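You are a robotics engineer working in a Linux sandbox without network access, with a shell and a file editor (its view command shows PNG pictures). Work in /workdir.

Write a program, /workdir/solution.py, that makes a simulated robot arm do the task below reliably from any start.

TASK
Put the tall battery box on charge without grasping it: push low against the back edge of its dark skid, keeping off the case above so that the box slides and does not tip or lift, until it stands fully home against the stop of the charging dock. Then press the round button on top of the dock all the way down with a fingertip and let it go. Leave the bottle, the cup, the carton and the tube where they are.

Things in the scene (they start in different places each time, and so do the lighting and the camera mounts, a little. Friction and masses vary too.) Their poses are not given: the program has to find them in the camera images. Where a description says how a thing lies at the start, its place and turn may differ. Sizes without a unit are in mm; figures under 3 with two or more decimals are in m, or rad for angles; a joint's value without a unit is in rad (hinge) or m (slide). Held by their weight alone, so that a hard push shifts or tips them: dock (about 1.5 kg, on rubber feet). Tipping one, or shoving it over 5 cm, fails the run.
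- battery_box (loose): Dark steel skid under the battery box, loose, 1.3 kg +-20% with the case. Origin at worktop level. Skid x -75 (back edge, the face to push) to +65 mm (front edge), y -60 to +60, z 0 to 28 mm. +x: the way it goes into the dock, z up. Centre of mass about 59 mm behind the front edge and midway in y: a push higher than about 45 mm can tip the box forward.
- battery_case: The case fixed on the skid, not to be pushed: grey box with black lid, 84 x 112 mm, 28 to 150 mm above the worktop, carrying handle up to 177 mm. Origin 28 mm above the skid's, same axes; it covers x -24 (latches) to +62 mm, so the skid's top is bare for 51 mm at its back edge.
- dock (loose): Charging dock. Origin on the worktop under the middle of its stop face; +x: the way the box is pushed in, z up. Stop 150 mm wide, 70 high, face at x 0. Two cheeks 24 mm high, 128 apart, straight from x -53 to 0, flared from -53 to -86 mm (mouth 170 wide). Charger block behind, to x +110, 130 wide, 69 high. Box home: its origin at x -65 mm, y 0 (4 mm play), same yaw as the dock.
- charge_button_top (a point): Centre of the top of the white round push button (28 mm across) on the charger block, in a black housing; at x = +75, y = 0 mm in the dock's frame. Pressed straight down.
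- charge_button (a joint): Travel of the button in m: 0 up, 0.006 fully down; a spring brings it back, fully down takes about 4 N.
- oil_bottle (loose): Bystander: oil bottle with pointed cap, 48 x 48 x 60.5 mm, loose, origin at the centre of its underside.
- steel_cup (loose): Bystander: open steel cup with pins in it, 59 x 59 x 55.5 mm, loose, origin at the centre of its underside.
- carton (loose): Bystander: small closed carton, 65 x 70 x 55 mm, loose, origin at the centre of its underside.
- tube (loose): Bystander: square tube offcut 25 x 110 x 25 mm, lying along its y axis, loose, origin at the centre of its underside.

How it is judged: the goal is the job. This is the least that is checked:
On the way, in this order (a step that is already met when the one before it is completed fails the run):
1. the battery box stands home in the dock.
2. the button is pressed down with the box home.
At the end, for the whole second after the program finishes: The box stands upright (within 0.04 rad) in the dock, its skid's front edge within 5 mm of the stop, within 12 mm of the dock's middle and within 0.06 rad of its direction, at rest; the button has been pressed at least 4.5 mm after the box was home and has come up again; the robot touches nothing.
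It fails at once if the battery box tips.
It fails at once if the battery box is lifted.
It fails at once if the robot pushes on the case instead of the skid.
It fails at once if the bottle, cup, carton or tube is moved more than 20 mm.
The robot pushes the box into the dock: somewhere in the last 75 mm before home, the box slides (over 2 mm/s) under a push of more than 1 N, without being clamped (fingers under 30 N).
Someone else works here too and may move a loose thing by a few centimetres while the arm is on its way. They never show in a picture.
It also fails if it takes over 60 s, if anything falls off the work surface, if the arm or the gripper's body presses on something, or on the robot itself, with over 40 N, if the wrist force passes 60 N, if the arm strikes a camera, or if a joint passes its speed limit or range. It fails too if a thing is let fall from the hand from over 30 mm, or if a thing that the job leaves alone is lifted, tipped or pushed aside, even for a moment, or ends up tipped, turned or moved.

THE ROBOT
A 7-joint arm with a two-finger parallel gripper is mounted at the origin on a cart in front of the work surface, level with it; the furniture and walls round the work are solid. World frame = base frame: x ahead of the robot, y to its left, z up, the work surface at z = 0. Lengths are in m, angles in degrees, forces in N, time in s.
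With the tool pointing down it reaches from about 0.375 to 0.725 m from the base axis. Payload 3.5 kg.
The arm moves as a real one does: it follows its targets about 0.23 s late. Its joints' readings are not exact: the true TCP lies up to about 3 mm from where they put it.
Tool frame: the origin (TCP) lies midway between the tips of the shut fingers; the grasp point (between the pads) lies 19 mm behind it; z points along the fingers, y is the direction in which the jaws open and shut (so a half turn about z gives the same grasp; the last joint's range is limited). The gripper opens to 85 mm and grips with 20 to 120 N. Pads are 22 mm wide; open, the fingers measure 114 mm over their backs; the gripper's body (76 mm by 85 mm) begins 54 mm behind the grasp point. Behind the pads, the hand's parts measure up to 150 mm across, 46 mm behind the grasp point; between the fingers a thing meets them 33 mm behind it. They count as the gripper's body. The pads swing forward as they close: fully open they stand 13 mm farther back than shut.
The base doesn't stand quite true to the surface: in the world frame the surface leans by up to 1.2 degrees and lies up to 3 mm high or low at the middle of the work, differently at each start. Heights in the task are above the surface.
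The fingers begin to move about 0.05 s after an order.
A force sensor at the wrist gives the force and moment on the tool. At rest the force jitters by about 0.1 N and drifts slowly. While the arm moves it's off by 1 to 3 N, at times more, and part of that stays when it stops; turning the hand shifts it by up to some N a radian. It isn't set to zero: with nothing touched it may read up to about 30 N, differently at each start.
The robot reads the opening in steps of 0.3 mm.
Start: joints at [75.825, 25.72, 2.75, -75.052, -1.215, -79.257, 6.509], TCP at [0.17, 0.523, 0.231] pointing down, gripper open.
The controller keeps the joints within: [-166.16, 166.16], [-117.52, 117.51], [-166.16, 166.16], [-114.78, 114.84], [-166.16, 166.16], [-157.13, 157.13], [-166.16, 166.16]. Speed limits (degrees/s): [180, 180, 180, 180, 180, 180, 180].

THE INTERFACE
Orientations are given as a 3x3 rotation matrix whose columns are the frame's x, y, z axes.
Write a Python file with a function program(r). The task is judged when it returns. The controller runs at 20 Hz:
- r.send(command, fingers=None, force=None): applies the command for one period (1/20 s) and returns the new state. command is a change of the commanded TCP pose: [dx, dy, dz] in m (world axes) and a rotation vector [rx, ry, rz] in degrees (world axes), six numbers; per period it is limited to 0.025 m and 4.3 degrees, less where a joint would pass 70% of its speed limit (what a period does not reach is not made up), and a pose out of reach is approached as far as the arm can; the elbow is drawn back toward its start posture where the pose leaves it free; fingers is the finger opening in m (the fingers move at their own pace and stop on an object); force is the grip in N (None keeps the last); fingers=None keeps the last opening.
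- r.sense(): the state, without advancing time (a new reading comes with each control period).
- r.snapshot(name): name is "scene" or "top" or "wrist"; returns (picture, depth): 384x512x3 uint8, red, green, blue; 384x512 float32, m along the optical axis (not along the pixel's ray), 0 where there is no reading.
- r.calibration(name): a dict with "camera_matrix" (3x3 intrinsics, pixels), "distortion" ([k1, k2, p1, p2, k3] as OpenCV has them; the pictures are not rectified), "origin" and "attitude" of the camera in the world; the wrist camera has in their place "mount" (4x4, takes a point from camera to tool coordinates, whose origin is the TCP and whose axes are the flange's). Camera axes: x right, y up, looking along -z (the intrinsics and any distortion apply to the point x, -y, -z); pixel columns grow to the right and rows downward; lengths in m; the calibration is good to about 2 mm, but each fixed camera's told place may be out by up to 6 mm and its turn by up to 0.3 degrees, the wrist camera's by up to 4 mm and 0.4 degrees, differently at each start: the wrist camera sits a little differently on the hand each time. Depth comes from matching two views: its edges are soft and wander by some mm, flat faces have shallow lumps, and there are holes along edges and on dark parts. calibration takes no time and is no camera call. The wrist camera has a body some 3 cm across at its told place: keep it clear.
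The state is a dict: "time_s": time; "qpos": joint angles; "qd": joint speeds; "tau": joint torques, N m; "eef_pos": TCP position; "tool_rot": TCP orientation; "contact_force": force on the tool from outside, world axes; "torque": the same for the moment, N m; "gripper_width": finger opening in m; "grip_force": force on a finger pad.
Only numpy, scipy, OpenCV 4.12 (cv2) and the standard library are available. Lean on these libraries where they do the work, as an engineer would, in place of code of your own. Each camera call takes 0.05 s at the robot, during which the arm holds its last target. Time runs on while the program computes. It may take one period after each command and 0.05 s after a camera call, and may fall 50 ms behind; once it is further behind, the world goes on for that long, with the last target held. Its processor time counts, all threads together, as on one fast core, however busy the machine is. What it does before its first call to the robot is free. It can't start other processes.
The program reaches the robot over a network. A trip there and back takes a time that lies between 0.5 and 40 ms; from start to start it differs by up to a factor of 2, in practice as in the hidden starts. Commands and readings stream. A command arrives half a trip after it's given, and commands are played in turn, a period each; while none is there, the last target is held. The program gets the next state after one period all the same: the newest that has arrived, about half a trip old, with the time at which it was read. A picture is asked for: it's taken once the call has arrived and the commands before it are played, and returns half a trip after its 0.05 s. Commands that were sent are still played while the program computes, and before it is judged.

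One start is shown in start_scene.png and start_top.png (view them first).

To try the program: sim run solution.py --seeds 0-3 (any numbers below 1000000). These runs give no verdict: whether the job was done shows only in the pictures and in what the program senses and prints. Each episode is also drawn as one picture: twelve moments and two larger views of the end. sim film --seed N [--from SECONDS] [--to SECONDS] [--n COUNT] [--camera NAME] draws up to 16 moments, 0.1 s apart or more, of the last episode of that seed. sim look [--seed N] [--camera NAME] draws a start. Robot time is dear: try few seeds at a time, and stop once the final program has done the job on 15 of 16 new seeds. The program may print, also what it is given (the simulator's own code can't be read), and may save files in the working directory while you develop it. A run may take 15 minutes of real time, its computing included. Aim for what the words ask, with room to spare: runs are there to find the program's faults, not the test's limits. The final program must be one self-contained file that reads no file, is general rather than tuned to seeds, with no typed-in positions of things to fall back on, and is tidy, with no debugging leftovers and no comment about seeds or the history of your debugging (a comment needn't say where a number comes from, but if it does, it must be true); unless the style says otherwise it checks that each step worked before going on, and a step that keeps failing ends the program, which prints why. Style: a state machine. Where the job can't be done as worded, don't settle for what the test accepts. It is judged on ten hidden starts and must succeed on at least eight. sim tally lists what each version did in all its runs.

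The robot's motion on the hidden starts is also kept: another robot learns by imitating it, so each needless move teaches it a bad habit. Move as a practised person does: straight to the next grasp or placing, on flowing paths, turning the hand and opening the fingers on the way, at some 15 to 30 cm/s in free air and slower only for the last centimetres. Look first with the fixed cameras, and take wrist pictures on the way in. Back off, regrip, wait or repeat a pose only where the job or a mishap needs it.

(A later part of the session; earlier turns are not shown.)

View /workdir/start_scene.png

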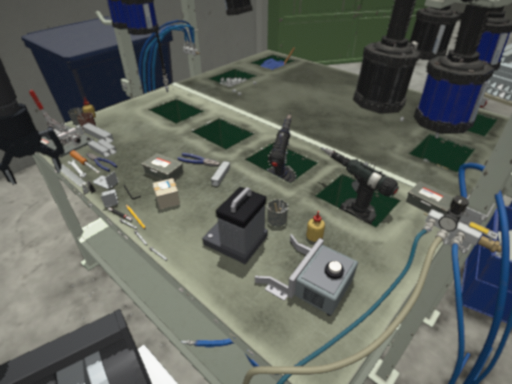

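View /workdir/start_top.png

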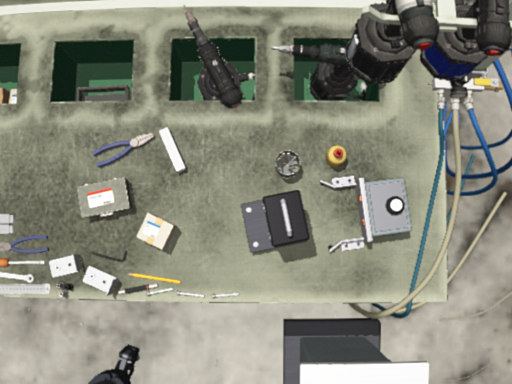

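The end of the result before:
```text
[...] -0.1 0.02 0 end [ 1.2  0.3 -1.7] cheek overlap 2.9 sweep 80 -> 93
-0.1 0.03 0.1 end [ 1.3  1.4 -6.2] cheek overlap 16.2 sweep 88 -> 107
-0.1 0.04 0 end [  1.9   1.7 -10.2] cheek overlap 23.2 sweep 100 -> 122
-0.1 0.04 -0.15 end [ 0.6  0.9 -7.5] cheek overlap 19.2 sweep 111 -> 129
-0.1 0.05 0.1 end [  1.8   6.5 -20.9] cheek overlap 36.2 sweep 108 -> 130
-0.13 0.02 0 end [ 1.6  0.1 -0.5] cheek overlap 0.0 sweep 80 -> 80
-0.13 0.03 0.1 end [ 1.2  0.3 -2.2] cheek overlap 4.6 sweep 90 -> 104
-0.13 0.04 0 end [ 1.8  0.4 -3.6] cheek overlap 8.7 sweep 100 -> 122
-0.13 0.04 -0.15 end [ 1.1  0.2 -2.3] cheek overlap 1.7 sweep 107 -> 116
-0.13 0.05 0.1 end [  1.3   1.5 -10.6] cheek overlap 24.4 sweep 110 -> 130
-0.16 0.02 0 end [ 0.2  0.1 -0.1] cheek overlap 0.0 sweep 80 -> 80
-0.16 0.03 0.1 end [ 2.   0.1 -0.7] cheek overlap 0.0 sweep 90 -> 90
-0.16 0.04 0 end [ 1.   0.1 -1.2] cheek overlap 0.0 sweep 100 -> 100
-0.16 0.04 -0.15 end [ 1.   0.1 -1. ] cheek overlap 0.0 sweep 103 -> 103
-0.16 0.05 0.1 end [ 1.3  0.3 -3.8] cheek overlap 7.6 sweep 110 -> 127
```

```bash
cd /workdir; python - <<'E'
s=open('solution.py').read()
def rep(a,b,n=1):
    global s
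    assert s.count(a)==n,(a,s.count(a))
    s=s.replace(a,b)
rep('0.0635','0.0628',2); rep('0.109','0.1075',2); rep('0.056)','0.0555)',2)
rep('''        blur = max(0.7, 0.0016 * camera.matrix[0, 0] / origin[2])
        shade = np.log(cv2.cvtColor(picture, cv2.COLOR_RGB2GRAY).astype(np.float32) + 20)
        shade = cv2.GaussianBlur(shade, (0, 0), blur) * (0.3 * float(np.hypot(blur, 0.8)))
        nearest = cv2.erode(np.where(depth > 0, depth, np.float32(9)), np.ones((7, 7)))
        self.layers = cv2.merge([cv2.Sobel(shade, -1, 1, 0), cv2.Sobel(shade, -1, 0, 1), nearest])
''','''        # Slopes of log brightness, scaled to an edge's step, and the nearest depth around.
        blur = max(0.4, 0.0012 * camera.matrix[0, 0] / origin[2])
        shade = np.log(cv2.cvtColor(picture, cv2.COLOR_RGB2GRAY).astype(np.float32) + 20)
        shade = cv2.GaussianBlur(shade, (0, 0), blur) * (1.2 * float(np.hypot(blur, 0.8)))
        self.slopes = cv2.merge([cv2.Sobel(shade, -1, 1, 0, ksize=1),
                                 cv2.Sobel(shade, -1, 0, 1, ksize=1)])
        self.nearest = cv2.erode(np.where(depth > 0, depth, np.float32(9)), np.ones((7, 7)))
''')
rep('''        slope_u, slope_v, nearest = cv2.split(cv2.remap(self.layers, moved, None, cv2.INTER_LINEAR))
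        step = slope_u * np.float32(inward[:, 0]) + slope_v * np.float32(inward[:, 1])
        contrast = np.where(shade == EITHER, 0.6 * abs(step), np.maximum(step * np.float32(shade), 0))
        visible = nearest > distance - 0.04
''','''        slopes = cv2.remap(self.slopes, moved, None, cv2.INTER_CUBIC) * np.float32(inward)
        step = slopes[..., 0] + slopes[..., 1]
        contrast = np.where(shade == EITHER, 0.6 * abs(step), (step * np.float32(shade)).clip(0))
        visible = cv2.remap(self.nearest, moved, None, cv2.INTER_NEAREST) > distance - 0.04
''')
rep('''    def align(self''','''    def height_of(self, point):
        """The height above the table of the surface seen around a world point, or None."""
        offset = self.points - point
        near = self.valid & (np.linalg.norm(offset[..., :2], axis=-1) < 0.009)
        near &= abs(offset[..., 2]) < 0.015
        return np.median(self.height[near]) if near.sum() > 10 else None

    def align(self''')
a=s.index('# ---------------------------------------------------------------- the job')
s=s[:a]+'''# ---------------------------------------------------------------- the job

PUSH_OPENING = 0.070
PUSH_HEIGHT = 0.004                     # of the TCP; the parted fingertips stand some 8 mm higher
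SINK = 0.012                            # per m pushed, so that friction holds the skid down
PAD = 0.011                             # half the width of a finger
TOUCH = SKID_BACK - PAD                 # x of the TCP in the box's frame while it pushes
CLEAR_HEIGHT = 0.225                    # over the box's handle
LOW_STRETCH = 0.075                     # the end of the approach, down among the things
LOOK_INTERVAL = 0.4
PUSH_SPEED, SEAT_SPEED, PRESS_SPEED = 0.07, 0.012, 0.012
SEAT_FORCE, JAM_FORCE = 2.2, 6.0        # over what the sliding box takes
PRESS_FORCE = 7.0
TRIES = 3


def steer(front):
    """The change, per m pushed, of the pose of the skid's front middle in the dock's frame.

    Pushed by two fingers, the front edge can run a little askew of the box's heading. That
    takes up small offsets; the box is turned toward the dock's axis only for larger ones.
    """
    x, y, yaw = front
    course = -np.arctan(1.2 * y / max(THROAT - x, 0.025))
    heading = np.clip(course - np.clip(course, -0.2, 0.2), -0.4, 0.4)
    direction = yaw + np.clip(course - yaw, -0.27, 0.27)
    turn = np.clip((heading - yaw) / 0.027, -10.0, 10.0)
    return np.array([np.cos(direction), np.sin(direction), turn])


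class Job:
    """The state machine: each state is a method that returns the next state, or None."""

    def __init__(self, robot):
        self.arm = Arm(robot)
        self.box = self.dock = self.table = None
        self.top_offset = np.zeros(3)   # corrects the top camera's told place
        self.registered = False         # whether the wrist camera has supplied that correction
        self.standoff = 0.020           # how far behind the skid the fingers come down
        self.looked = 0.0               # time of the last top picture
        self.stroke = 0.0               # the button's travel, as felt
        self.setbacks = 0

    def run(self):
        state = self.survey
        while state is not None:
            print(f"{self.arm.time:5.1f} s  {state.__name__}")
            self.arm.restart_clock()
            state = state()

    def setback(self, reason, remedy):
        self.setbacks += 1
        if self.setbacks >= TRIES or self.arm.time > 45:
            raise Failure(reason)
        print(f"         {reason}; trying again")
        return remedy

    # Hand poses and moves

    def spot(self, frame, x, height):
        """The hand on the x axis of `frame`, facing along it."""
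        return np.r_[place(frame, [x, 0, height], self.table), frame[2]]

    def nudged(self, back, up):
        """The hand's target, drawn back and raised."""
        hand = self.arm.target
        return hand + [-back * np.cos(hand[3]), -back * np.sin(hand[3]), up, 0]

    def leaving(self, rise):
        """Corners away from the skid: straight back first, or the fingers would drag it up."""
        return [self.arm.target, self.nudged(0.008, -0.0005), self.nudged(0.022, 0),
                self.nudged(0.016, rise)]

    def height(self, hand):
        return hand[2] - level(self.table, hand[:2])

    def follow(self, glide, fingers=None):
        while not glide.done:
            self.arm.move(glide.advance(self.arm.tick()), fingers)

    def rise(self, distance, fingers=None):
        corners = [self.nudged(0, share * distance) for share in (0, 0.5, 1)]
        self.follow(Glide(corners, end_speed=0.02, start_speed=0.04), fingers)

    # Looking

    def look(self):
        """Update box and dock from the top camera; returns the box as seen from the hand."""
        view, hand = self.arm.top_view(self.top_offset, self.table)
        self.table, self.looked = view.table, self.arm.time
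        box, dock = view.locate(BOX, self.box), view.locate(DOCK, self.dock)
        if dock is not None:
            same = self.dock is not None and apart(dock, self.dock) < 0.002
            self.dock = compose(self.dock, relative(self.dock, dock) / 2) if same else dock
        if box is None:
            return None
        self.box = box
        return relative(planar(hand), box)

    def shift_top(self, shift):
        """Move the top camera, and all that it has found, by (x, y, z)."""
        self.top_offset = self.top_offset + shift
        self.table = self.table + [0, 0, shift[2]]
        self.box, self.dock = self.box + shift * [1, 1, 0], self.dock + shift * [1, 1, 0]

    def register(self):
        """See the skid from the wrist, and bring the top camera and the hand to agree on it."""
        view, hand = self.arm.wrist_view()
        seen = view.locate(BOX, self.box)
        if seen is None or apart(seen, self.box) > 0.025:
            return False
        room = view.room_behind(seen)
        if room < 2 * PAD + 0.010:
            raise Failure("there is no room for the fingers behind the skid")
        self.standoff = min(0.020, room / 2 - PAD)
        twist = wrap(self.box[2] - seen[2])
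        seen = compose(planar(hand) + [0, 0, twist], relative(planar(hand), seen))
        rise = level(view.table, hand[:2]) - level(self.table, hand[:2])
        self.arm.add_twist(twist)
        self.shift_top(np.r_[seen[:2] - self.box[:2], rise])
        return True

    def inspect(self):
        """Find the dock from the wrist; returns the skid's front in the dock's frame, or None."""
        view, _ = self.arm.wrist_view()
        dock = view.locate(DOCK, self.dock)
        if dock is None:
            return None
        self.dock, self.table = dock, view.table
        box = view.locate(BOX, compose(dock, [-SKID_FRONT, 0, 0]))
        if box is None:
            return None
        self.box = box
        return relative(dock, compose(box, [SKID_FRONT, 0, 0]))

    # States

    def survey(self):
        """Find box and dock from above."""
        for _ in range(TRIES):
            self.look()
            if self.box is not None and self.dock is not None:
                return self.approach
        raise Failure(f"the {'battery box' if self.box is None else 'dock'} is not to be seen")

    def approach(self):
        """Fly to the back of the skid and come down behind it, watching the box."""
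        arm = self.arm
        start = arm.target
        top = min(self.height(start), CLEAR_HEIGHT)

        def corners():
            down = [self.spot(self.box, TOUCH - self.standoff, z) for z in (top, 0.07, PUSH_HEIGHT)]
            return [start, *down, self.spot(self.box, TOUCH - 0.003, PUSH_HEIGHT)]

        glide = Glide(corners(), end_speed=0.04)
        unloaded, confirm, deadline = arm.force, False, arm.time + 10
        while not glide.done:
            if arm.time > deadline:
                raise Failure("the hand does not get down behind the skid")
            in_sight = (abs(relative(self.box, planar(arm.hand))[1]) < 0.012
                        and self.height(arm.hand) < 0.18)
            top_due = confirm or arm.time - self.looked > LOOK_INTERVAL
            wrist_due = in_sight and not self.registered and not top_due
            settled = self.registered and glide.off_aim < 0.015
            room = np.inf if settled else glide.left - LOW_STRETCH
            arm.move(glide.advance(arm.tick(wrist_due or top_due), room), PUSH_OPENING)
            if glide.left > LOW_STRETCH:
                unloaded = arm.force
            elif arm.force[2] - unloaded[2] > 8:
                return self.setback("the fingers came down on something", self.back_off)
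            if wrist_due:
                self.registered, confirm = self.register(), True
            elif top_due:
                before = self.box
                self.look()
                if confirm and self.registered and apart(before, self.box) > 0.005:
                    # The box was moved between the two cameras' pictures.
                    self.shift_top(-self.top_offset)
                    self.registered = False
                confirm = False
            glide.aim(corners())
        return self.push

    def push(self):
        """Steer the box into the dock, and creep the last bit until the stop is felt."""
        arm = self.arm
        # The middle of the skid's front edge, in the hand's frame.
        front = np.array([SKID_FRONT - TOUCH, relative(planar(arm.heading()), self.box)[1], 0.0])
        speed, loads, deadline = 0.04, [], arm.time + 10
        while arm.time < deadline:
            gap = -relative(self.dock, compose(planar(arm.hand), front))[0]
            loads.append(-arm.force[:2] @ rot2(self.dock[2])[:, 0])
            if gap < -0.005:
                return self.cross
            if len(loads) > 12:
                if gap < 0.005 and loads[-1] - np.median(loads[-12:-2]) > SEAT_FORCE:
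                    return self.cross
                if min(loads[-2:]) - np.median(loads[8:]) > JAM_FORCE:
                    return self.setback("the box jams on its way in", self.back_off)

            coming = planar(arm.heading())
            pose = relative(self.dock, compose(coming, front))
            rate = steer(pose)
            top_due = arm.time - self.looked > LOOK_INTERVAL and gap > 0.008
            span = arm.tick(top_due)
            cruise = PUSH_SPEED / np.hypot(1, 0.1 * rate[2])
            speed = min(speed + 0.1 * span, np.clip(-2.5 * (pose[0] + 0.002), SEAT_SPEED, cruise))
            dx, dy, turn = compose(compose(self.dock, pose + rate * speed * span), -front) - coming
            dz = self.table[:2] @ [dx, dy] - SINK * speed * span
            arm.move(arm.target + [dx, dy, dz, turn])

            if top_due:
                self.box = compose(planar(arm.hand), front - [SKID_FRONT, 0, 0])
                held = self.look()
                if held is None:
                    continue
                if abs(compose(held, [SKID_BACK, 0, 0])[1]) > 0.015 or abs(held[2]) > 0.15:
                    return self.setback("the box has left the fingers", self.back_off)
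                front[:2] += 0.6 * (compose(held, [SKID_FRONT, 0, 0]) - front)[:2]
        return self.setback("the box does not reach the stop", self.back_off)

    def back_off(self):
        """Leave the skid backward and upward, and look again."""
        rise = max(0.09 - self.height(self.arm.target), 0.02)
        self.follow(Glide(self.leaving(rise), end_speed=0.02, start_speed=0.04))
        self.look()
        return self.approach

    def cross(self):
        """Leave the skid, fly over the box to the button, and see on the way that it is home."""
        arm = self.arm
        arm.true_up_target()
        leaving = self.leaving(CLEAR_HEIGHT)

        def corners():
            return [*leaving, self.spot(self.dock, BUTTON[0], CLEAR_HEIGHT + 0.01),
                    self.spot(self.dock, BUTTON[0], BUTTON[2] + 0.008)]

        glide = Glide(corners(), end_speed=PRESS_SPEED, start_speed=0.04)
        home, misses, deadline = False, 0, arm.time + 8
        while not glide.done:
            if arm.time > deadline:
                raise Failure("the hand does not get over the button")
            due = not home and relative(self.dock, planar(arm.hand))[0] > BUTTON[0] - 0.03
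            room = np.inf if home and glide.off_aim < 0.015 else glide.left - 0.05
            arm.move(glide.advance(arm.tick(due), room), 0.0 if home else None)
            if not due:
                continue
            front = self.inspect()
            if front is not None:
                x, y, yaw = front
                print(f"         box {-x * 1e3:.1f} mm from the stop, {y * 1e3:.1f} mm off the"
                      f" middle, turned {yaw:.3f} rad")
                home = x > -0.003 and abs(y) < 0.009 and abs(yaw) < 0.045
            misses += not home
            if misses >= TRIES:
                return self.setback("the box is not seen to be home", self.climb)
            glide.aim(corners())
        return self.press

    def climb(self):
        """Get above the box's handle, to go back behind the box."""
        self.rise(max(CLEAR_HEIGHT - self.height(self.arm.target), 0.01))
        return self.approach

    def press(self):
        """Press until the button's soft spring gives way to its hard end."""
        arm = self.arm
        heights, forces, self.stroke = [], [], 0.0
        while self.height(arm.target) > BUTTON[2] - 0.016:
            arm.move(self.nudged(0, -PRESS_SPEED * arm.tick()))
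            heights.append(self.height(arm.hand))
            forces.append(arm.force[2])
            free = [f for f, h in zip(forces, heights) if h > BUTTON[2] + 0.003] or forces[:1]
            loads = np.array(forces) - np.median(free)
            if loads[-1] > PRESS_FORCE:
                self.stroke = heights[np.flatnonzero(loads < 0.8)[-1]] - heights[-1]
                break
        return self.release

    def release(self):
        """Lift off the button, and check that it went down and has come up again."""
        self.rise(0.065)
        print(f"         button pressed {self.stroke * 1e3:.1f} mm")
        if self.stroke < 0.004:
            return self.setback("the button did not go down", self.aim_again)
        for _ in range(TRIES):
            view, _ = self.arm.wrist_view()
            height = view.height_of(place(self.dock, BUTTON, self.table))
            if height is not None and height > BUTTON[2] - 0.003:
                print(f"         button up again, {height * 1e3:.1f} mm high")
                return None
        raise Failure("the button is not seen to come up again")

    def aim_again(self):
        """Find the button anew from the wrist and come down to it."""
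        self.rise(0.05, PUSH_OPENING)
        if self.inspect() is None:
            raise Failure("the wrist camera does not find the dock")
        down = [self.spot(self.dock, BUTTON[0], BUTTON[2] + up) for up in (0.06, 0.008)]
        self.follow(Glide([self.arm.target, *down], end_speed=PRESS_SPEED), 0.0)
        return self.press


def program(r):
    try:
        Job(r).run()
        print("The battery box is on charge.")
    except Failure as failure:
        print(f"Stopped: {failure}.")
'''
rep('''    @property
    def off_aim''','''    @property
    def done(self):
        return self.left < 1e-6

    @property
    def off_aim''')
rep("        self.target[3] += angle\n","        self.target = self.target + [0, 0, 0, angle]\n")
rep('''        self.states, self.targets = [self.state], [np.r_[self.time, self.target]]
''','''        self.targets = [np.r_[self.time, self.target]]      # (time, running sum of the commands)
''')
rep("        self.states.append(self.state)\n","")
open('solution.py','w').write(s)
E
mkdir -p old; mv data/r* old/; sim run dev.py --seeds 10-17 2>&1 | grep -v -e drawn -e survey -e approach; python sum.py
```

```text
seed 10: ran (11.93 s, 0.06 s of it while the program computed)
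  peaks (forces smoothed over 0.04 s; joint_speed as a share of its limit): {'wrist_N': 15.65, 'joint_speed': 0.25}
  printed:
      3.1 s  push
      5.9 s  cross
             box -0.8 mm from the stop, -0.0 mm off the middle, turned 0.000 rad
      8.8 s  press
      9.9 s  release
             button pressed 6.5 mm
             button up again, 91.3 mm high
    OK
    6095_960
seed 11: ran (11.42 s, 0.07 s of it while the program computed)
  peaks (forces smoothed over 0.04 s; joint_speed as a share of its limit): {'wrist_N': 1.45, 'joint_speed': 0.56}
  printed:
    Traceback (most recent call last):
      File "/workdir/dev.py", line 18, in program
        try: job.run(); print('OK')
             ~~~~~~~^^
      File "<string>", line 470, in run
    Failure: the hand does not get down behind the skid
    6089_1180
seed 12: ran (12.49 s, 0.07 s of it while the program computed)
  peaks (forces smoothed over 0.04 s; joint_speed as a share of its limit): {'wrist_N': 12.87, 'joint_speed': 0.28}
  printed:
      3.2 s  push
      6.2 s  cross
             box 1.2 mm from the stop, 1.3 mm off the middle, turned 0.002 rad
      9.0 s  press
     10.4 s  release
             button pressed 6.7 mm
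             button up again, 91.6 mm high
    OK
    5896_1000
seed 13: ran (11.42 s, 0.1 s of it while the program computed)
  peaks (forces smoothed over 0.04 s; joint_speed as a share of its limit): {'wrist_N': 1.67, 'joint_speed': 0.66}
  printed:
    Traceback (most recent call last):
      File "/workdir/dev.py", line 18, in program
        try: job.run(); print('OK')
             ~~~~~~~^^
      File "<string>", line 470, in run
    Failure: the hand does not get down behind the skid
    6052_1654
seed 14: ran (11.72 s, 0.06 s of it while the program computed)
  peaks (forces smoothed over 0.04 s; joint_speed as a share of its limit): {'wrist_N': 11.76, 'joint_speed': 0.27}
  printed:
      2.8 s  push
      5.5 s  cross
             box 1.1 mm from the stop, -0.1 mm off the middle, turned 0.007 rad
      8.4 s  press
      9.7 s  release
             button pressed 6.1 mm
             button up again, 91.3 mm high
    OK
    5623_1434
seed 15: ran (12.06 s, 0.11 s of it while the program computed)
  peaks (forces smoothed over 0.04 s; joint_speed as a share of its limit): {'wrist_N': 18.65, 'joint_speed': 0.31}
  printed:
      2.8 s  push
      5.6 s  cross
             box -0.0 mm from the stop, 0.0 mm off the middle, turned 0.000 rad
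      8.6 s  press
     10.0 s  release
             button pressed 6.7 mm
             button up again, 91.8 mm high
    OK
    5030_928
seed 16: ran (11.86 s, 0.06 s of it while the program computed)
  peaks (forces smoothed over 0.04 s; joint_speed as a share of its limit): {'wrist_N': 19.28, 'joint_speed': 0.26}
  printed:
      2.7 s  push
      5.3 s  cross
             box 0.9 mm from the stop, 0.6 mm off the middle, turned -0.003 rad
      8.3 s  press
      9.8 s  release
             button pressed 6.7 mm
             button up again, 91.4 mm high
    OK
    4966_643
seed 17: ran (12.37 s, 0.07 s of it while the program computed)
  peaks (forces smoothed over 0.04 s; joint_speed as a share of its limit): {'wrist_N': 14.57, 'joint_speed': 0.21}
  printed:
      2.7 s  push
      5.9 s  cross
             box -1.7 mm from the stop, 0.5 mm off the middle, turned 0.003 rad
      8.8 s  press
     10.3 s  release
             button pressed 6.1 mm
             button up again, 91.3 mm high
    OK
    5073_1296
8 run
4966_643 front0 [-128.8   -4.1    7.8] off [ 8.  -0.5  5.6] twist -0.2 unseen 0
   load [ 0.9  0.1 -0.1  0.7  0.8 -0.3  0.9] | end [ 1.   1.3  1.7  1.8  1.7  1.7  1.9  4.7  6.2  5.9  4.8  3.1 -0.7 -1.6]
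   fz -1.2 4.8 leave [4.5 4.5 4.7 2.9 1.  1.8 1.3 1.2 1.5 1.1] h 4.2
   front [-121.2   -6.3    4.7] [-81.4  -3.8   0.2] [-46.2  -0.9  -0.7] [-11.4   0.    0. ] held [89. -6. -0.]
5030_928 front0 [-128.3  -12.2   -3.1] off [ 3.4 -3.2 -0.3] twist 0.0 unseen 0
   load [2.7 2.8 2.6 2.2 3.7 3.7 3.5 3.8] | end [ 3.8  3.7  3.5  3.6  3.8  3.8  5.8  7.5  8.5  8.6  8.6  4.1  0.  -1. ]
   fz -1.6 6.4 leave [ 4.4  4.3  4.5  0.1  0.6  0.2  0.2  0.7 -0.   1. ] h 3.8
   front [-118.5  -11.3   -2.7] [-81.   -3.7  -0.9] [-42.4   0.2  -0.9] [-11.7   0.   -1. ] held [85.8 -0.7 -1. ]
5073_1296 front0 [-147.7   -1.6    2.1] off [ 9.1 -1.   4.7] twist -0.7 unseen 0
   load [4.5 3.1 4.1 3.2 4.5 4.4 4.4 4.6 4.8] | end [4.9 4.5 4.8 4.8 5.2 5.3 5.1 7.6 8.7 9.  8.9 4.7 0.5 0.1]
   fz -3.8 5.0 leave [ 4.5  4.   4.2  0.7 -0.1 -0.7 -0.1 -0.4 -1.  -0.5] h 3.6
   front [-139.2   -3.5    0.7] [-100.2   -1.1    0.1] [-62.1  -0.6  -0.7] [-27.3  -0.8  -0.8] held [84.  -0.7 -0.9]
5623_1434 front0 [-126.7    5.4    4.1] off [  6.9 -10.2   1.3] twist -1.0 unseen 0
   load [2.1 1.4 2.2 2.3 3.4 2.2 2.5] | end [ 2.3  2.5  2.4  2.6  2.6  2.2  4.6  6.1  6.7  5.3  4.2  1.2 -0.4  0.1]
   fz -2.8 2.7 leave [ 1.8  2.   1.9  0.1 -0.6  0.2  0.2 -0.4 -1.  -0.3] h 4.4
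   front [-122.7    4.7    3.2] [-83.8   3.3   0.8] [-49.7   1.3   0.4] [-15.8   0.4   0.3] held [87.9 -1.1  0.6]
5896_1000 front0 [-142.7  -19.5   -8.4] off [ 2.2 -5.1  4.9] twist -1.5 unseen 0
   load [2.6 5.4 5.  4.1 4.1 4.8 4.2 4. ] | end [4.6 4.1 4.6 4.6 4.6 4.7 6.4 7.8 9.2 9.4 8.6 5.7 1.9 0.4]
   fz 2.2 5.8 leave [ 3.8  3.1  3.3  0.2 -0.9  0.4  0.6  0.4  0.2  1.4] h 3.7
   front [-138.8  -17.2   -6.2] [-108.    -9.9    1.9] [-67.5  -1.1   1.7] [-28.1   0.7   0.6] held [84.9 -1.4  0.6]
6052_1654 front0 [-156.     0.2   -9.8] off [0. 0. 0.] twist 0.0 unseen 0
6089_1180 front0 [-152.4    0.5   -7.6] off [0. 0. 0.] twist 0.0 unseen 0
6095_960 front0 [-132.9    1.6    7.2] off [ 1.7 -5.5 -4.1] twist 0.0 unseen 0
   load [3.3 3.  3.9 3.2 4.  3.5 3.4] | end [4.1 4.4 4.2 4.2 4.1 3.9 3.9 7.1 8.1 8.7 8.2 5.8 1.9 0.3]
   fz 1.5 4.1 leave [ 2.3  1.9  1.9 -1.1 -1.6 -0.3 -0.4 -1.  -1.2 -0.3] h 5.1
   front [-122.6   -0.4    4.3] [-84.    0.6  -0.1] [-48.7  -1.2  -0.7] [-12.4   0.1  -0.8] held [88.5 -3.1 -0.7]
```

```bash
cd /workdir; cat > t7.py <<'E'
import pickle,glob,sys
from solution import *
np.set_printoptions(precision=1,suppress=True,linewidth=190)
for k in sys.argv[1:]:
    d=pickle.load(open(f'data/r{k}.pkl','rb')); b=d['ev'][0][3]; print(k,b*[1e3,1e3,57.3],d['ev'][0][4]*[1e3,1e3,57.3],[round(np.linalg.norm(compose(b,[x,0,0])[:2]),3) for x in(-.086,-.106)])
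    for c,s,t,n in d['log'][30:66:2]: print(round(s['time_s'],2),t[:3]*1e3,round(np.hypot(*t[:2]),3),s['eef_pos']*1e3,round(np.hypot(*s['eef_pos'][:2]),3),s['qpos'],s['tool_rot'][:,2]*57.3)
E
python t7.py 6052_1654 6089_1180; ls pics | grep _13
```

```text
6052_1654 [ 605.2  382.6 -106.7] [567.7 165.5 -96.9] [np.float64(0.783), np.float64(0.799)]
1.81 [584.3 488.4 192.6] 0.762 [526.3 496.1 210.8] 0.723 [  44.4   55.9   15.   -24.7  -13.2 -100.   -22.7] [  0.5  -0.3 -57.3]
1.91 [605.6 486.6 184.3] 0.777 [537.9 496.8 207.3] 0.732 [  43.1   58.2   21.9  -20.2  -19.8 -102.7  -23.6] [  0.6  -0.4 -57.3]
2.01 [621.9 485.2 174.7] 0.789 [544.9 497.6 202.1] 0.738 [  41.5   59.6   31.6  -17.9  -28.7 -105.   -23.8] [  0.5  -0.7 -57.3]
2.11 [632.3 484.3 163.9] 0.796 [551.2 496.6 195.4] 0.742 [  39.4   60.7   42.8  -17.   -39.  -106.9  -23.9] [  0.3  -1.  -57.3]
2.21 [636.2 484.  149.7] 0.799 [557.8 495.4 188. ] 0.746 [  37.2   61.8   54.3  -16.9  -49.6 -108.5  -23.8] [  0.1  -1.2 -57.3]
2.37 [636.4 483.9 125.8] 0.799 [569.3 489.3 176.6] 0.751 [  34.6   62.8   61.7  -18.2  -56.2 -108.7  -23.4] [  0.   -1.4 -57.3]
2.47 [636.4 483.9 103.8] 0.8 [571.9 490.6 164.5] 0.753 [  33.4   62.7   60.3  -21.6  -54.2 -106.4  -22. ] [  0.1  -1.4 -57.3]
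2.57 [636.5 483.9  87.7] 0.8 [572.7 494.  148.7] 0.756 [  32.2   62.2   57.5  -26.3  -50.7 -102.9  -20.3] [  0.4  -1.3 -57.3]
2.67 [636.5 483.9  78.3] 0.8 [572.2 494.8 131.1] 0.757 [ 31.4  61.8  54.6 -30.3 -47.6 -99.5 -19.1] [  0.3  -1.3 -57.3]
2.77 [636.5 483.9  77.3] 0.8 [572.4 493.5 115.8] 0.756 [ 30.9  61.7  52.1 -33.  -45.2 -96.9 -18.3] [  0.2  -1.4 -57.3]
2.92 [636.2 484.2  77.3] 0.8 [572.2 492.1 103.3] 0.755 [ 30.9  61.6  49.3 -34.8 -42.8 -94.7 -18. ] [  0.   -1.4 -57.3]
3.02 [636.1 484.3  77.3] 0.8 [571.7 492.4 100.9] 0.755 [ 31.1  61.5  48.  -35.1 -41.6 -94.  -18.1] [  0.   -1.3 -57.3]
3.12 [636.1 484.3  77.3] 0.799 [570.4 493.2  99.8] 0.754 [ 31.6  61.5  46.7 -35.1 -40.5 -93.6 -18.4] [ -0.   -1.3 -57.3]
3.22 [636.1 484.3  77.3] 0.799 [569.3 494.   99.2] 0.754 [ 32.1  61.4  45.5 -34.8 -39.5 -93.4 -18.8] [ -0.   -1.2 -57.3]
3.32 [636.1 484.3  77.3] 0.799 [569.2 494.5  99.5] 0.754 [ 32.6  61.4  44.3 -34.4 -38.5 -93.2 -19.1] [ -0.   -1.2 -57.3]
3.48 [635.8 484.2  77.3] 0.799 [569.3 494.9 100.2] 0.754 [ 33.2  61.4  42.6 -33.8 -37.1 -93.  -19.6] [  0.1  -1.1 -57.3]
3.58 [635.7 484.2  77.3] 0.799 [569.2 495.  100.3] 0.754 [ 33.6  61.4  41.7 -33.6 -36.4 -92.9 -19.9] [  0.1  -1.1 -57.3]
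3.67 [635.7 484.2  77.3] 0.799 [569.2 494.9 100.5] 0.754 [ 33.9  61.4  40.7 -33.3 -35.6 -92.8 -20.2] [  0.1  -1.1 -57.3]
6089_1180 [ 608.9  326.7 -111.2] [ 549.1  118.1 -103.6] [np.float64(0.758), np.float64(0.775)]
1.86 [586.  438.1 190.8] 0.732 [528.3 449.7 207.1] 0.694 [ 42.3  49.3   7.8 -38.5  -6.1 -92.5 -22.6] [  0.   -0.2 -57.3]
1.96 [609.1 433.4 182.4] 0.748 [555.  445.5 202.4] 0.712 [ 40.5  53.3   9.6 -31.5  -7.9 -95.6 -24.2] [  0.1  -0.2 -57.3]
2.06 [627.3 429.7 172.9] 0.76 [580.  443.  196.6] 0.73 [ 39.   57.7  13.3 -23.5 -11.8 -99.1 -25.7] [  0.5  -0.2 -57.3]
2.16 [642.2 426.6 159.3] 0.771 [594.4 441.  190.3] 0.74 [  37.5   60.6   20.8  -18.   -19.1 -102.3  -26.6] [  0.5  -0.4 -57.3]
2.33 [647.3 425.6 142.2] 0.775 [609.5 434.9 179.2] 0.749 [  34.7   62.9   36.   -14.3  -33.4 -105.5  -27. ] [  0.2  -0.4 -57.3]
2.42 [647.3 425.6 123.9] 0.775 [615.4 431.5 171.4] 0.752 [  33.4   63.3   40.   -14.7  -36.8 -105.4  -26.8] [  0.1  -0.4 -57.3]
2.52 [647.3 425.6 100.8] 0.775 [619.7 430.6 157.1] 0.755 [  32.3   63.2   39.6  -17.8  -36.1 -103.   -25.9] [  0.   -0.5 -57.3]
2.62 [647.3 425.6  82.4] 0.775 [621.6 431.4 140. ] 0.757 [ 31.3  62.7  37.8 -22.3 -33.8 -99.4 -24.9] [  0.1  -0.5 -57.3]
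2.73 [647.3 425.6  68.1] 0.775 [622.6 430.7 121.1] 0.757 [ 30.6  62.3  35.7 -26.5 -31.7 -95.9 -24. ] [  0.1  -0.6 -57.3]
2.88 [647.5 425.5  67.2] 0.775 [623.  428.6  95.8] 0.756 [ 30.   62.2  33.2 -30.9 -29.4 -91.6 -23.3] [ -0.   -0.7 -57.3]
2.98 [647.5 425.5  67.2] 0.775 [622.5 428.7  87.9] 0.756 [ 29.9  62.2  32.2 -32.2 -28.5 -90.3 -23.1] [ -0.   -0.6 -57.3]
3.08 [647.5 425.5  67.2] 0.775 [622.2 428.9  84.4] 0.756 [ 30.   62.2  31.5 -32.7 -27.8 -89.6 -23. ] [ -0.   -0.5 -57.3]
3.18 [647.5 425.5  67.2] 0.775 [621.5 429.9  83.3] 0.756 [ 30.2  62.2  30.8 -32.8 -27.2 -89.2 -23.1] [ -0.   -0.4 -57.3]
3.28 [647.5 425.5  67.2] 0.775 [620.4 431.   82.9] 0.755 [ 30.5  62.2  30.2 -32.8 -26.7 -89.1 -23.2] [ -0.1  -0.4 -57.3]
3.44 [647.5 425.5  67.2] 0.775 [619.3 432.1  82.8] 0.755 [ 30.9  62.2  29.4 -32.6 -26.  -89.  -23.4] [ -0.1  -0.4 -57.3]
3.54 [647.5 425.5  67.2] 0.775 [619.3 432.2  82.4] 0.755 [ 31.1  62.3  28.9 -32.4 -25.6 -89.  -23.6] [ -0.1  -0.4 -57.3]
3.64 [647.5 425.5  67.2] 0.775 [619.3 432.3  82. ] 0.755 [ 31.2  62.4  28.5 -32.2 -25.2 -89.  -23.7] [ -0.1  -0.4 -57.3]
3.74 [647.5 425.5  67.2] 0.775 [619.3 432.3  81.7] 0.755 [ 31.4  62.5  28.  -32.  -24.8 -89.  -23.8] [ -0.1  -0.4 -57.3]
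film_24_13.png
```

```bash
cd /workdir; cat > t8.py <<'E'
import pickle,glob,numpy as np
from scipy.spatial.transform import Rotation as Ro
np.set_printoptions(precision=4,suppress=True,linewidth=190)
S=[l[1] for f in glob.glob('data/r*.pkl') for l in pickle.load(open(f,'rb'))['log'][::3]]
q=np.radians([s['qpos'] for s in S]);p=np.array([s['eef_pos'] for s in S]);T=np.array([s['tool_rot'] for s in S])
for s4 in (1,-1):
    R2=Ro.from_euler('z',q[:,0])*Ro.from_euler('y',q[:,1]); R4=R2*Ro.from_euler('z',q[:,2])*Ro.from_euler('y',s4*q[:,3])
    R3=R2*Ro.from_euler('z',q[:,2])
    cols=[np.tile([0,0,1.],(len(q),1)),R2.apply([0,0,1]),R4.apply([0,0,1]),T[:,:,2],R3.apply([1,0,0]),R4.apply([1,0,0]),Ro.from_euler('z',q[:,0]).apply([1,0,0])]
    for n in(4,7):
        A=np.stack(cols[:n],-1).reshape(-1,n); k=np.linalg.lstsq(A,p.ravel(),rcond=None)[0]; print(s4,k,(A@k-p.ravel()).std(),np.linalg.svd(A)[1][-1])
E
python t8.py
```

```text
1 [-1.3034  0.8492 -0.0764 -0.8651] 0.08757568246156236 0.10425332635219828
1 [ 2.9381  0.6431  0.1649  3.0707  0.413  -0.2217  0.1305] 0.03674489512113716 0.080086070277187
-1 [1.554  0.4761 0.3356 1.6866] 0.028628844399789227 0.10698362286697452
-1 [ 0.4678  0.4529  0.3269  0.6289 -0.0509 -0.0107  0.0552] 0.02693471715760707 0.08369278293541844
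```

```bash
cd /workdir; cat > t8.py <<'E'
import pickle,glob,numpy as np,itertools
from scipy.spatial.transform import Rotation as Ro
np.set_printoptions(precision=4,suppress=True,linewidth=190)
S=[l[1] for f in glob.glob('data/r*.pkl') for l in pickle.load(open(f,'rb'))['log'][::3]]
q=np.radians([s['qpos'] for s in S]);p=np.array([s['eef_pos'] for s in S]);T=np.array([s['tool_rot'] for s in S])
res=[]
for sg in itertools.product((1,-1),repeat=5):
    sg=(1,1)+sg; R=[Ro.identity(len(q))]
    for i,ax in enumerate('zyzyzyz'): R.append(R[-1]*Ro.from_euler(ax,sg[i]*q[:,i]))
    E=(R[-1].inv()*Ro.from_matrix(T)); res.append(((E*E.mean().inv()).magnitude().mean(),sg,R,E.mean().as_rotvec()))
res.sort(key=lambda r:r[0]); print([(r[0],r[1],r[3]) for r in res[:2]]); R=res[0][2]
cols=[(0,2),(1,0),(1,1),(2,2),(3,0),(3,1),(4,2),(5,0),(5,1),(6,0),(6,2)]
A=np.stack([R[i].apply(np.eye(3)[j]) for i,j in cols],-1).reshape(-1,len(cols)); k=np.linalg.lstsq(A,p.ravel(),rcond=None)[0]; print(list(zip(cols,k.round(4).tolist())),(A@k-p.ravel()).std())
E
python t8.py
```

```text
[(np.float64(7.105494373634495e-16), (1, 1, 1, -1, 1, -1, 1), array([ 0.    ,  0.    , -3.1416])), (np.float64(0.13951998327755133), (1, 1, -1, -1, -1, -1, 1), array([ 0.0028, -0.0052,  2.9974]))]
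[((0, 2), 0.2478), ((1, 0), 0.0), ((1, 1), 0.0709), ((2, 2), 0.4157), ((3, 0), -0.0), ((3, 1), -0.0679), ((4, 2), 0.3697), ((5, 0), -0.0), ((5, 1), -0.0567), ((6, 0), 0.0), ((6, 2), 0.3207)] 1.713632816407032e-15
```

```bash
cd /workdir; cat > t9.py <<'E'
import pickle,glob
from solution import *
for f in glob.glob('data/r*.pkl')+glob.glob('old/r*.pkl'):
    d=pickle.load(open(f,'rb')); P=[l[1] for l in d['log'] if l[3]=='press']
    if not P: continue
    c=d['cal']['wrist']; M=c['mount']; n,p,s,a=[p for p in d['pics'] if p[0]=='wrist'][1]
    v=View(Camera(c),*p,s['tool_rot']@M[:3,:3],s['eef_pos']+s['tool_rot']@M[:3,3]); z=P[-1]['eef_pos']; sh=1-.05/max(.05,a['time_s']-s['time_s'])
    print(f,'bottom height error mm %.1f'%((z[2]-level(v.table,z[:2])-sh*(a['eef_pos'][2]-s['eef_pos'][2])-.085)*1e3), 'snap %.3f'%(a['time_s']-s['time_s']))
E
python t9.py
python - <<'E'
s=open('solution.py').read()
def rep(a,b,n=1):
    global s
    assert s.count(a)==n,(a,s.count(a))
    s=s.replace(a,b)
rep('''

def planar(hand):
    return hand[[0, 1, 3]]
''','''SHOULDER = np.array([0.0, 0.0, 0.248])
HAND_LENGTH = 0.321                     # from the wrist's centre to the TCP
REACH = 0.76                            # from shoulder to wrist, the elbow still a little bent


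def planar(hand):
    return hand[[0, 1, 3]]


def attitude_of(target):
    return Rotation.from_euler("ZYX", target[3:])


def shaft(target):
    """The way from the TCP to the wrist, per m of height."""
    axis = attitude_of(target).apply([0, 0, 1])
    return axis / axis[2]


def stretch(target):
    """The distance from shoulder to wrist that a target calls for."""
    return np.linalg.norm(target[:3] + attitude_of(target).apply([0, 0, HAND_LENGTH]) - SHOULDER)
''')
rep('''    """The hand, pointing down, as (x, y, z, yaw).

    Yaw is the direction of the tool's -x axis: the way it pushes, with the camera behind.
''','''    """The hand as (x, y, z, yaw); a target adds (pitch, roll), its lean from pointing down.

    Yaw is the direction of the tool's -x axis: the way it pushes, with the camera behind.
''')
rep('''        self.target = self.hand_of(self.state)
        self.targets = [np.r_[self.time, self.target]]      # (time, running sum of the commands)
''','''        self.target = np.r_[self.hand, 0, 0]
        self.commanded = [np.r_[self.time, 0, 0, 0, 0]]     # time, running sum of the commands
''')
rep("self.target + [0, 0, 0, angle]","self.target + [0, 0, 0, angle, 0, 0]")
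rep("self.targets[-20:]","self.commanded[-20:]")
rep("self.target = self.heading()","self.target = np.r_[self.heading(), self.target[4:]]")
rep('''        change[3] = np.clip(wrap(change[3]), -0.07, 0.07)
        self.target = self.target + change
        self.targets.append(np.r_[self.time, self.targets[-1][1:] + change])
        self.state = self.robot.send(np.r_[change[:3], 0, 0, np.degrees(change[3])], fingers)
''','''        change[3:] = np.clip(wrap(change[3:]), -0.04, 0.04)
        turn = attitude_of(self.target + change) * attitude_of(self.target).inv()
        self.target = self.target + change
        self.commanded.append(np.r_[self.time, self.commanded[-1][1:] + change[:4]])
        self.state = self.robot.send(np.r_[change[:3], turn.as_rotvec(degrees=True)], fingers)
''')
rep("return np.linalg.norm((self.wanted - self.corners) * [1, 1, 1, 0.1], axis=1).max()",
    "weights = [1, 1, 1, 0.1, 0.1, 0.1]\n        return np.linalg.norm((self.wanted - self.corners) * weights, axis=1).max()")
rep('''PUSH_OPENING = 0.070
PUSH_HEIGHT = 0.004                     # of the TCP; the parted fingertips stand some 8 mm higher
''','''# A far skid is reached by leaning the hand toward the base: mostly sideways, as the case stands
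# in front. The fingers then stand closer together, so that both still meet the skid's edge.
# Each pair gives the value for an upright hand and for full lean.
PITCH, ROLL = (0.0, 0.08), (0.0, 0.27)
PUSH_OPENING = (0.070, 0.040)
PUSH_HEIGHT = (0.004, 0.013)            # of the TCP; parted fingertips stand higher than it
OPEN = 0.085
STANDOFF = 0.016                        # how far behind the skid the fingers come down
''')
rep("self.standoff = 0.020           # how far behind the skid the fingers come down","self.standoff = STANDOFF")
rep("min(0.020, room / 2 - PAD)","min(STANDOFF, room / 2 - PAD)")
rep('''        """The hand on the x axis of `frame`, facing along it."""
        return np.r_[place(frame, [x, 0, height], self.table), frame[2]]
''','''        """The upright hand on the x axis of `frame`, facing along it."""
        return np.r_[place(frame, [x, 0, height], self.table), frame[2], 0, 0]

    def behind_skid(self, gap, height, lean):
        """The hand with its axis through a point `gap` short of pushing on the skid."""
        base_x, base_y, _ = relative(self.box, np.zeros(3))
        target = self.spot(self.box, TOUCH - gap, 0.02)
        target[4] = np.sign(base_x) * np.interp(lean, (0, 1), PITCH)
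        target[5] = -np.sign(base_y) * np.interp(lean, (0, 1), ROLL)
        target[:3] += shaft(target) * (height - 0.02)
        return target

    def lean_needed(self):
        """The least lean, 0 to 1, that brings the way down behind the skid within reach."""
        def excess(lean):
            return max(stretch(self.behind_skid(self.standoff, height, lean))
                       for height in (0.01, 0.15)) - REACH

        upright = excess(0.0)
        if upright <= 0:
            return 0.0
        leaning = excess(1.0)
        if leaning > 0.012:
            raise Failure("the back of the skid is out of reach")
        return min(upright / (upright - leaning), 1.0)
''')
rep('''        """The hand's target, drawn back and raised."""
        hand = self.arm.target
        return hand + [-back * np.cos(hand[3]), -back * np.sin(hand[3]), up, 0]
''','''        """The hand's target, drawn back, and raised along its own axis."""
        target = self.arm.target
        ahead = np.r_[np.cos(target[3]), np.sin(target[3]), 0]
        return target + np.r_[up * shaft(target) - back * ahead, 0, 0, 0]
''')
rep('''        def corners():
            down = [self.spot(self.box, TOUCH - self.standoff, z) for z in (top, 0.07, PUSH_HEIGHT)]
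            return [start, *down, self.spot(self.box, TOUCH - 0.003, PUSH_HEIGHT)]

        glide = Glide(corners(), end_speed=0.04)
''','''        def plan():
            lean = self.lean_needed()
            low = np.interp(lean, (0, 1), PUSH_HEIGHT)
            down = [self.behind_skid(self.standoff, height, lean) for height in (top, 0.07, low)]
            return ([start, *down, self.behind_skid(0.003, low, lean)],
                    np.interp(lean, (0, 1), PUSH_OPENING) if self.registered else OPEN)

        corners, opening = plan()
        glide = Glide(corners, end_speed=0.04)
''')
rep('''            in_sight = (abs(relative(self.box, planar(arm.hand))[1]) < 0.012
                        and self.height(arm.hand) < 0.18)
''','''            height = self.height(arm.hand)
            pointed = planar(arm.hand) - shaft(arm.target) * [height, height, 0]
            in_sight = height < 0.18 and abs(relative(self.box, pointed)[1]) < 0.015
''')
rep("room), PUSH_OPENING)","room), opening)")
rep('''                confirm = False
            glide.aim(corners())
''','''                confirm = False
            if wrist_due or top_due:
                corners, opening = plan()
                glide.aim(corners)
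''')
rep("arm.target + [dx, dy, dz, turn]","arm.target + [dx, dy, dz, turn, 0, 0]")
rep("self.rise(0.05, PUSH_OPENING)","self.rise(0.05, OPEN)")
rep("abs(compose(held, [SKID_BACK, 0, 0])[1]) > 0.015 or abs(held[2]) > 0.15","abs(compose(held, [SKID_BACK, 0, 0])[1]) > spare or abs(held[2]) > 0.15")
rep('''        speed, loads, deadline = 0.04''','''        spare = SKID_HALF_WIDTH - arm.state["gripper_width"] / 2 - 0.010
        speed, loads, deadline = 0.04''')
rep("SKID_BACK, SKID_FRONT = -0.075, 0.065","SKID_BACK, SKID_FRONT, SKID_HALF_WIDTH = -0.075, 0.065, 0.060")
open('solution.py','w').write(s)
E
mv data/r* old/; sim run dev.py --seeds 11,13 2>&1 | grep -v -e survey; python sum.py; python t7.py $(ls data | grep '^r' | sed 's/^r//; s/.pkl//'); python w.py $(ls data | grep '^r' | sed 's/^r//; s/.pkl//')
```

View /workdir/pics/a.png

```text
data/r5623_1434.pkl bottom height error mm 1.6 snap 0.058
data/r6095_960.pkl bottom height error mm 3.9 snap 0.067
data/r4966_643.pkl bottom height error mm -1.0 snap 0.058
data/r5073_1296.pkl bottom height error mm -1.4 snap 0.058
data/r5896_1000.pkl bottom height error mm 0.4 snap 0.067
data/r5030_928.pkl bottom height error mm -0.2 snap 0.058
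old/r4857_988.pkl bottom height error mm -0.6 snap 0.058
old/r4452_864.pkl bottom height error mm 1.2 snap 0.058
old/r5834_675.pkl bottom height error mm 4.4 snap 0.058
old/r5577_482.pkl bottom height error mm 3.5 snap 0.050
old/r5972_32.pkl bottom height error mm -1.5 snap 0.050
old/r5288_912.pkl bottom height error mm 1.2 snap 0.058
seed 11: ran (12.23 s, 0.06 s of it while the program computed)
  peaks (forces smoothed over 0.04 s; joint_speed as a share of its limit): {'wrist_N': 16.51, 'joint_speed': 0.21}
  printed:
      0.1 s  approach
      3.1 s  push
      6.0 s  cross
             box 0.7 mm from the stop, 1.5 mm off the middle, turned -0.010 rad
      9.0 s  press
     10.2 s  release
             button pressed 6.8 mm
             button up again, 91.2 mm high
    OK
    6089_1180
seed 13: ran (12.61 s, 0.06 s of it while the program computed)
  peaks (forces smoothed over 0.04 s; joint_speed as a share of its limit): {'wrist_N': 13.6, 'joint_speed': 0.2}
  printed:
      0.1 s  approach
      2.9 s  push
      6.2 s  cross
             box -0.7 mm from the stop, -0.2 mm off the middle, turned -0.003 rad
      9.1 s  press
     10.6 s  release
             button pressed 6.4 mm
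             button up again, 91.2 mm high
    OK
    6052_1654
seed 11 drawn, picture: /workdir/pics/film_26_11.png
seed 13 drawn, picture: /workdir/pics/film_26_13.png
2 run
6052_1654 front0 [-156.     0.2   -9.8] off [ 2.7 -2.4 -3.9] twist -0.1 unseen 0
   load [2.4 2.7 2.3 2.4 1.4 1.3 0.8 1.6 2.5] | end [ 3.   2.6  3.   3.2  2.9  3.1  3.9  5.3  5.9  6.   6.3  2.8  0.  -1.9]
   fz -2.5 4.4 leave [ 3.6  3.5  3.9 -0.3  0.4  1.   1.   0.5  0.1  0.8] h 9.1
   front [-151.5    1.7   -7.6] [-116.5    2.3   -1. ] [-77.7   0.1  -0.4] [-42.5   0.1  -0.4] [-13.1  -0.7  -0.9] held [85.7 -2.4 -1. ]
6089_1180 front0 [-152.4    0.5   -7.6] off [14.5 -4.3 -1. ] twist 0.0 unseen 0
   load [2.7 3.5 2.9 3.  2.8 1.1 2.6 3.4] | end [ 2.4  3.3  2.6  2.7  2.8  3.2  3.2  5.   5.4  5.6  6.   2.7  0.5 -0.4]
   fz -0.4 4.5 leave [ 3.8  3.9  4.1  0.7 -0.5 -0.8 -1.1 -0.8 -1.1 -0.7] h 8.1
   front [-148.9    0.2   -7.1] [-114.6   -1.1   -1.7] [-74.2  -1.   -1.5] [-35.5  -0.7  -2.2] [-6.3  0.6 -1.4] held [88.4 -2.8 -1.3]
6052_1654 [ 605.2  382.6 -106.7] [567.7 165.5 -96.9] [np.float64(0.783), np.float64(0.799)]
1.82 [578.7 483.  182.3] 0.754 [528.4 486.1 201.9] 0.718 [ 48.6  47.1   4.4 -45.6 -11.1 -81.8 -19.9] [  9.6  -0.4 -56.5]
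1.92 [595.3 481.5 171.7] 0.766 [552.6 484.2 194.5] 0.735 [ 47.   49.7   5.2 -41.9 -12.2 -82.3 -21.3] [ 10.2  -0.4 -56.4]
2.02 [605.7 480.7 159.9] 0.773 [574.4 481.4 185.4] 0.75 [ 45.6  52.2   5.9 -38.6 -13.2 -82.6 -22.6] [ 10.7  -0.4 -56.3]
2.12 [611.4 480.5 140.9] 0.778 [592.3 477.5 174.9] 0.761 [ 44.4  54.4   6.5 -36.2 -14.  -82.6 -23.5] [ 11.   -0.5 -56.2]
2.33 [621.8 472.1  94.9] 0.781 [611.4 477.4 146.7] 0.776 [ 43.2  57.3   7.1 -34.9 -14.7 -80.5 -24.4] [ 11.3  -0.3 -56.2]
2.42 [626.6 471.1  70. ] 0.784 [617.  477.6 128.3] 0.78 [ 42.8  58.4   7.2 -35.5 -14.7 -78.7 -24.7] [ 11.3  -0.1 -56.2]
2.52 [630.4 470.6  49.7] 0.787 [623.4 474.3 103.8] 0.783 [ 42.2  59.8   7.2 -36.5 -14.6 -76.5 -24.9] [ 11.   -0.2 -56.2]
2.62 [633.4 470.2  33.3] 0.789 [628.5 472.4  80.2] 0.786 [ 41.7  61.3   7.2 -37.2 -14.6 -74.4 -25. ] [ 10.8  -0.2 -56.3]
2.73 [635.4 469.2  21.2] 0.79 [632.1 471.5  59.4] 0.789 [ 41.4  62.6   7.2 -37.7 -14.6 -72.6 -25. ] [ 10.7  -0.1 -56.3]
2.88 [636.  465.8  12.8] 0.788 [636.4 469.7  33.6] 0.791 [ 41.   64.3   7.3 -38.4 -14.8 -70.3 -25. ] [ 10.5  -0.1 -56.3]
2.98 [633.4 463.6  12.6] 0.785 [637.6 468.2  23.8] 0.791 [ 40.8  64.7   7.3 -39.  -14.8 -69.3 -25. ] [ 10.5  -0.1 -56.3]
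3.08 [628.3 459.7  12.6] 0.778 [637.5 466.2  17.3] 0.79 [ 40.6  64.8   7.2 -40.  -14.8 -68.3 -25.2] [ 10.5  -0.1 -56.3]
3.18 [623.3 454.6  12.6] 0.771 [634.6 462.6  12.1] 0.785 [ 40.5  64.2   7.  -41.9 -14.6 -67.  -26. ] [ 10.3  -0.  -56.4]
3.28 [618.5 449.1  12.5] 0.764 [632.3 461.5  11.9] 0.783 [ 40.4  63.1   6.8 -44.3 -14.2 -65.1 -27. ] [ 10.6   0.6 -56.3]
3.43 [612.4 440.2  12.4] 0.754 [625.5 455.1  11.9] 0.774 [ 40.2  61.1   6.4 -48.5 -13.6 -62.6 -29.2] [ 10.6   1.  -56.3]
3.53 [609.1 433.9  12.3] 0.748 [621.4 450.   11.9] 0.767 [ 40.   59.8   6.1 -51.1 -13.3 -61.1 -30.5] [ 10.6   1.3 -56.3]
3.63 [606.4 427.4  12.2] 0.742 [617.5 444.2  11.9] 0.761 [ 39.8  58.6   5.9 -53.5 -12.9 -59.6 -31.8] [ 10.6   1.5 -56.3]
3.73 [604.2 420.7  12.1] 0.736 [614.1 438.1  11.9] 0.754 [ 39.5  57.5   5.7 -55.8 -12.5 -58.3 -32.9] [ 10.6   1.7 -56.3]
6089_1180 [ 608.9  326.7 -111.2] [ 549.1  118.1 -103.6] [np.float64(0.758), np.float64(0.775)]
1.85 [583.2 432.7 184.8] 0.726 [526.5 443.8 203. ] 0.689 [ 45.1  44.4   3.6 -49.3  -7.2 -82.9 -20.9] [  5.7  -0.5 -57. ]
1.95 [603.5 428.4 175.1] 0.74 [552.  438.5 196.6] 0.705 [ 43.2  47.1   4.5 -45.6  -8.1 -83.7 -22.4] [  6.1  -0.6 -57. ]
2.05 [618.5 425.3 164.2] 0.751 [576.9 431.9 188.7] 0.721 [ 41.3  49.8   5.4 -41.8  -9.2 -84.5 -23.7] [  6.4  -0.7 -56.9]
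2.15 [628.4 423.4 149.4] 0.758 [597.3 427.2 179.3] 0.734 [ 39.9  52.3   6.2 -38.5 -10.1 -85.1 -24.8] [  6.7  -0.7 -56.9]
2.38 [640.7 420.6 108.1] 0.766 [624.8 420.8 153.2] 0.753 [ 38.1  56.2   7.3 -35.  -11.4 -84.3 -26. ] [  7.1  -0.8 -56.9]
2.53 [650.6 418.6  69.4] 0.774 [635.2 422.2 128.7] 0.763 [ 37.7  57.7   7.2 -35.8 -11.7 -81.3 -26.2] [  7.7  -0.5 -56.8]
2.63 [654.7 418.1  47.8] 0.777 [642.6 421.6 106.9] 0.769 [ 37.4  59.    7.  -36.9 -11.9 -78.6 -26.2] [  8.1  -0.5 -56.7]
2.73 [657.8 417.7  30.2] 0.779 [649.2 419.8  81.8] 0.773 [ 37.1  60.5   6.8 -37.9 -12.1 -75.9 -26.2] [  8.4  -0.6 -56.7]
2.83 [659.4 415.9  16.7] 0.78 [654.1 418.9  59.3] 0.777 [ 36.9  61.9   6.7 -38.6 -12.4 -73.7 -26.1] [  8.5  -0.6 -56.7]
2.93 [659.1 410.7   6.6] 0.777 [657.5 417.8  40.5] 0.779 [ 36.6  63.1   6.7 -39.2 -12.5 -71.9 -26.1] [  8.6  -0.6 -56.6]
3.09 [657.7 405.1   4.7] 0.772 [659.9 413.5  18.9] 0.779 [ 36.3  64.    6.4 -40.9 -12.6 -69.3 -26. ] [  8.7  -0.7 -56.6]
3.19 [653.3 401.7   4.6] 0.767 [659.9 409.3  10.9] 0.777 [ 36.2  64.    6.1 -42.2 -12.6 -67.9 -26. ] [  8.8  -0.8 -56.6]
3.29 [648.7 397.3   4.6] 0.761 [657.3 405.2   4.8] 0.772 [ 36.   63.7   5.9 -43.9 -12.4 -66.7 -26.4] [  8.6  -0.9 -56.6]
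3.39 [643.9 392.    4.5] 0.754 [655.9 404.    4.3] 0.77 [ 35.9  62.8   5.7 -45.9 -12.1 -65.  -27. ] [  9.   -0.4 -56.6]
3.55 [637.2 382.9   4.5] 0.743 [648.1 399.3   4.1] 0.761 [ 35.9  61.    5.3 -49.7 -11.7 -62.7 -28.9] [  9.1  -0.1 -56.6]
3.65 [633.8 376.8   4.4] 0.737 [643.9 395.    4. ] 0.755 [ 35.8  59.9   5.2 -52.  -11.4 -61.4 -30. ] [  9.1   0.1 -56.6]
3.75 [630.8 370.4   4.4] 0.732 [640.  389.3   4. ] 0.749 [ 35.6  58.8   4.9 -54.3 -11.1 -60.1 -31. ] [  9.1   0.3 -56.6]
3.85 [628.3 363.9   4.3] 0.726 [636.4 383.3   4. ] 0.743 [ 35.3  57.7   4.7 -56.4 -10.8 -58.9 -32. ] [  9.1   0.4 -56.6]
```

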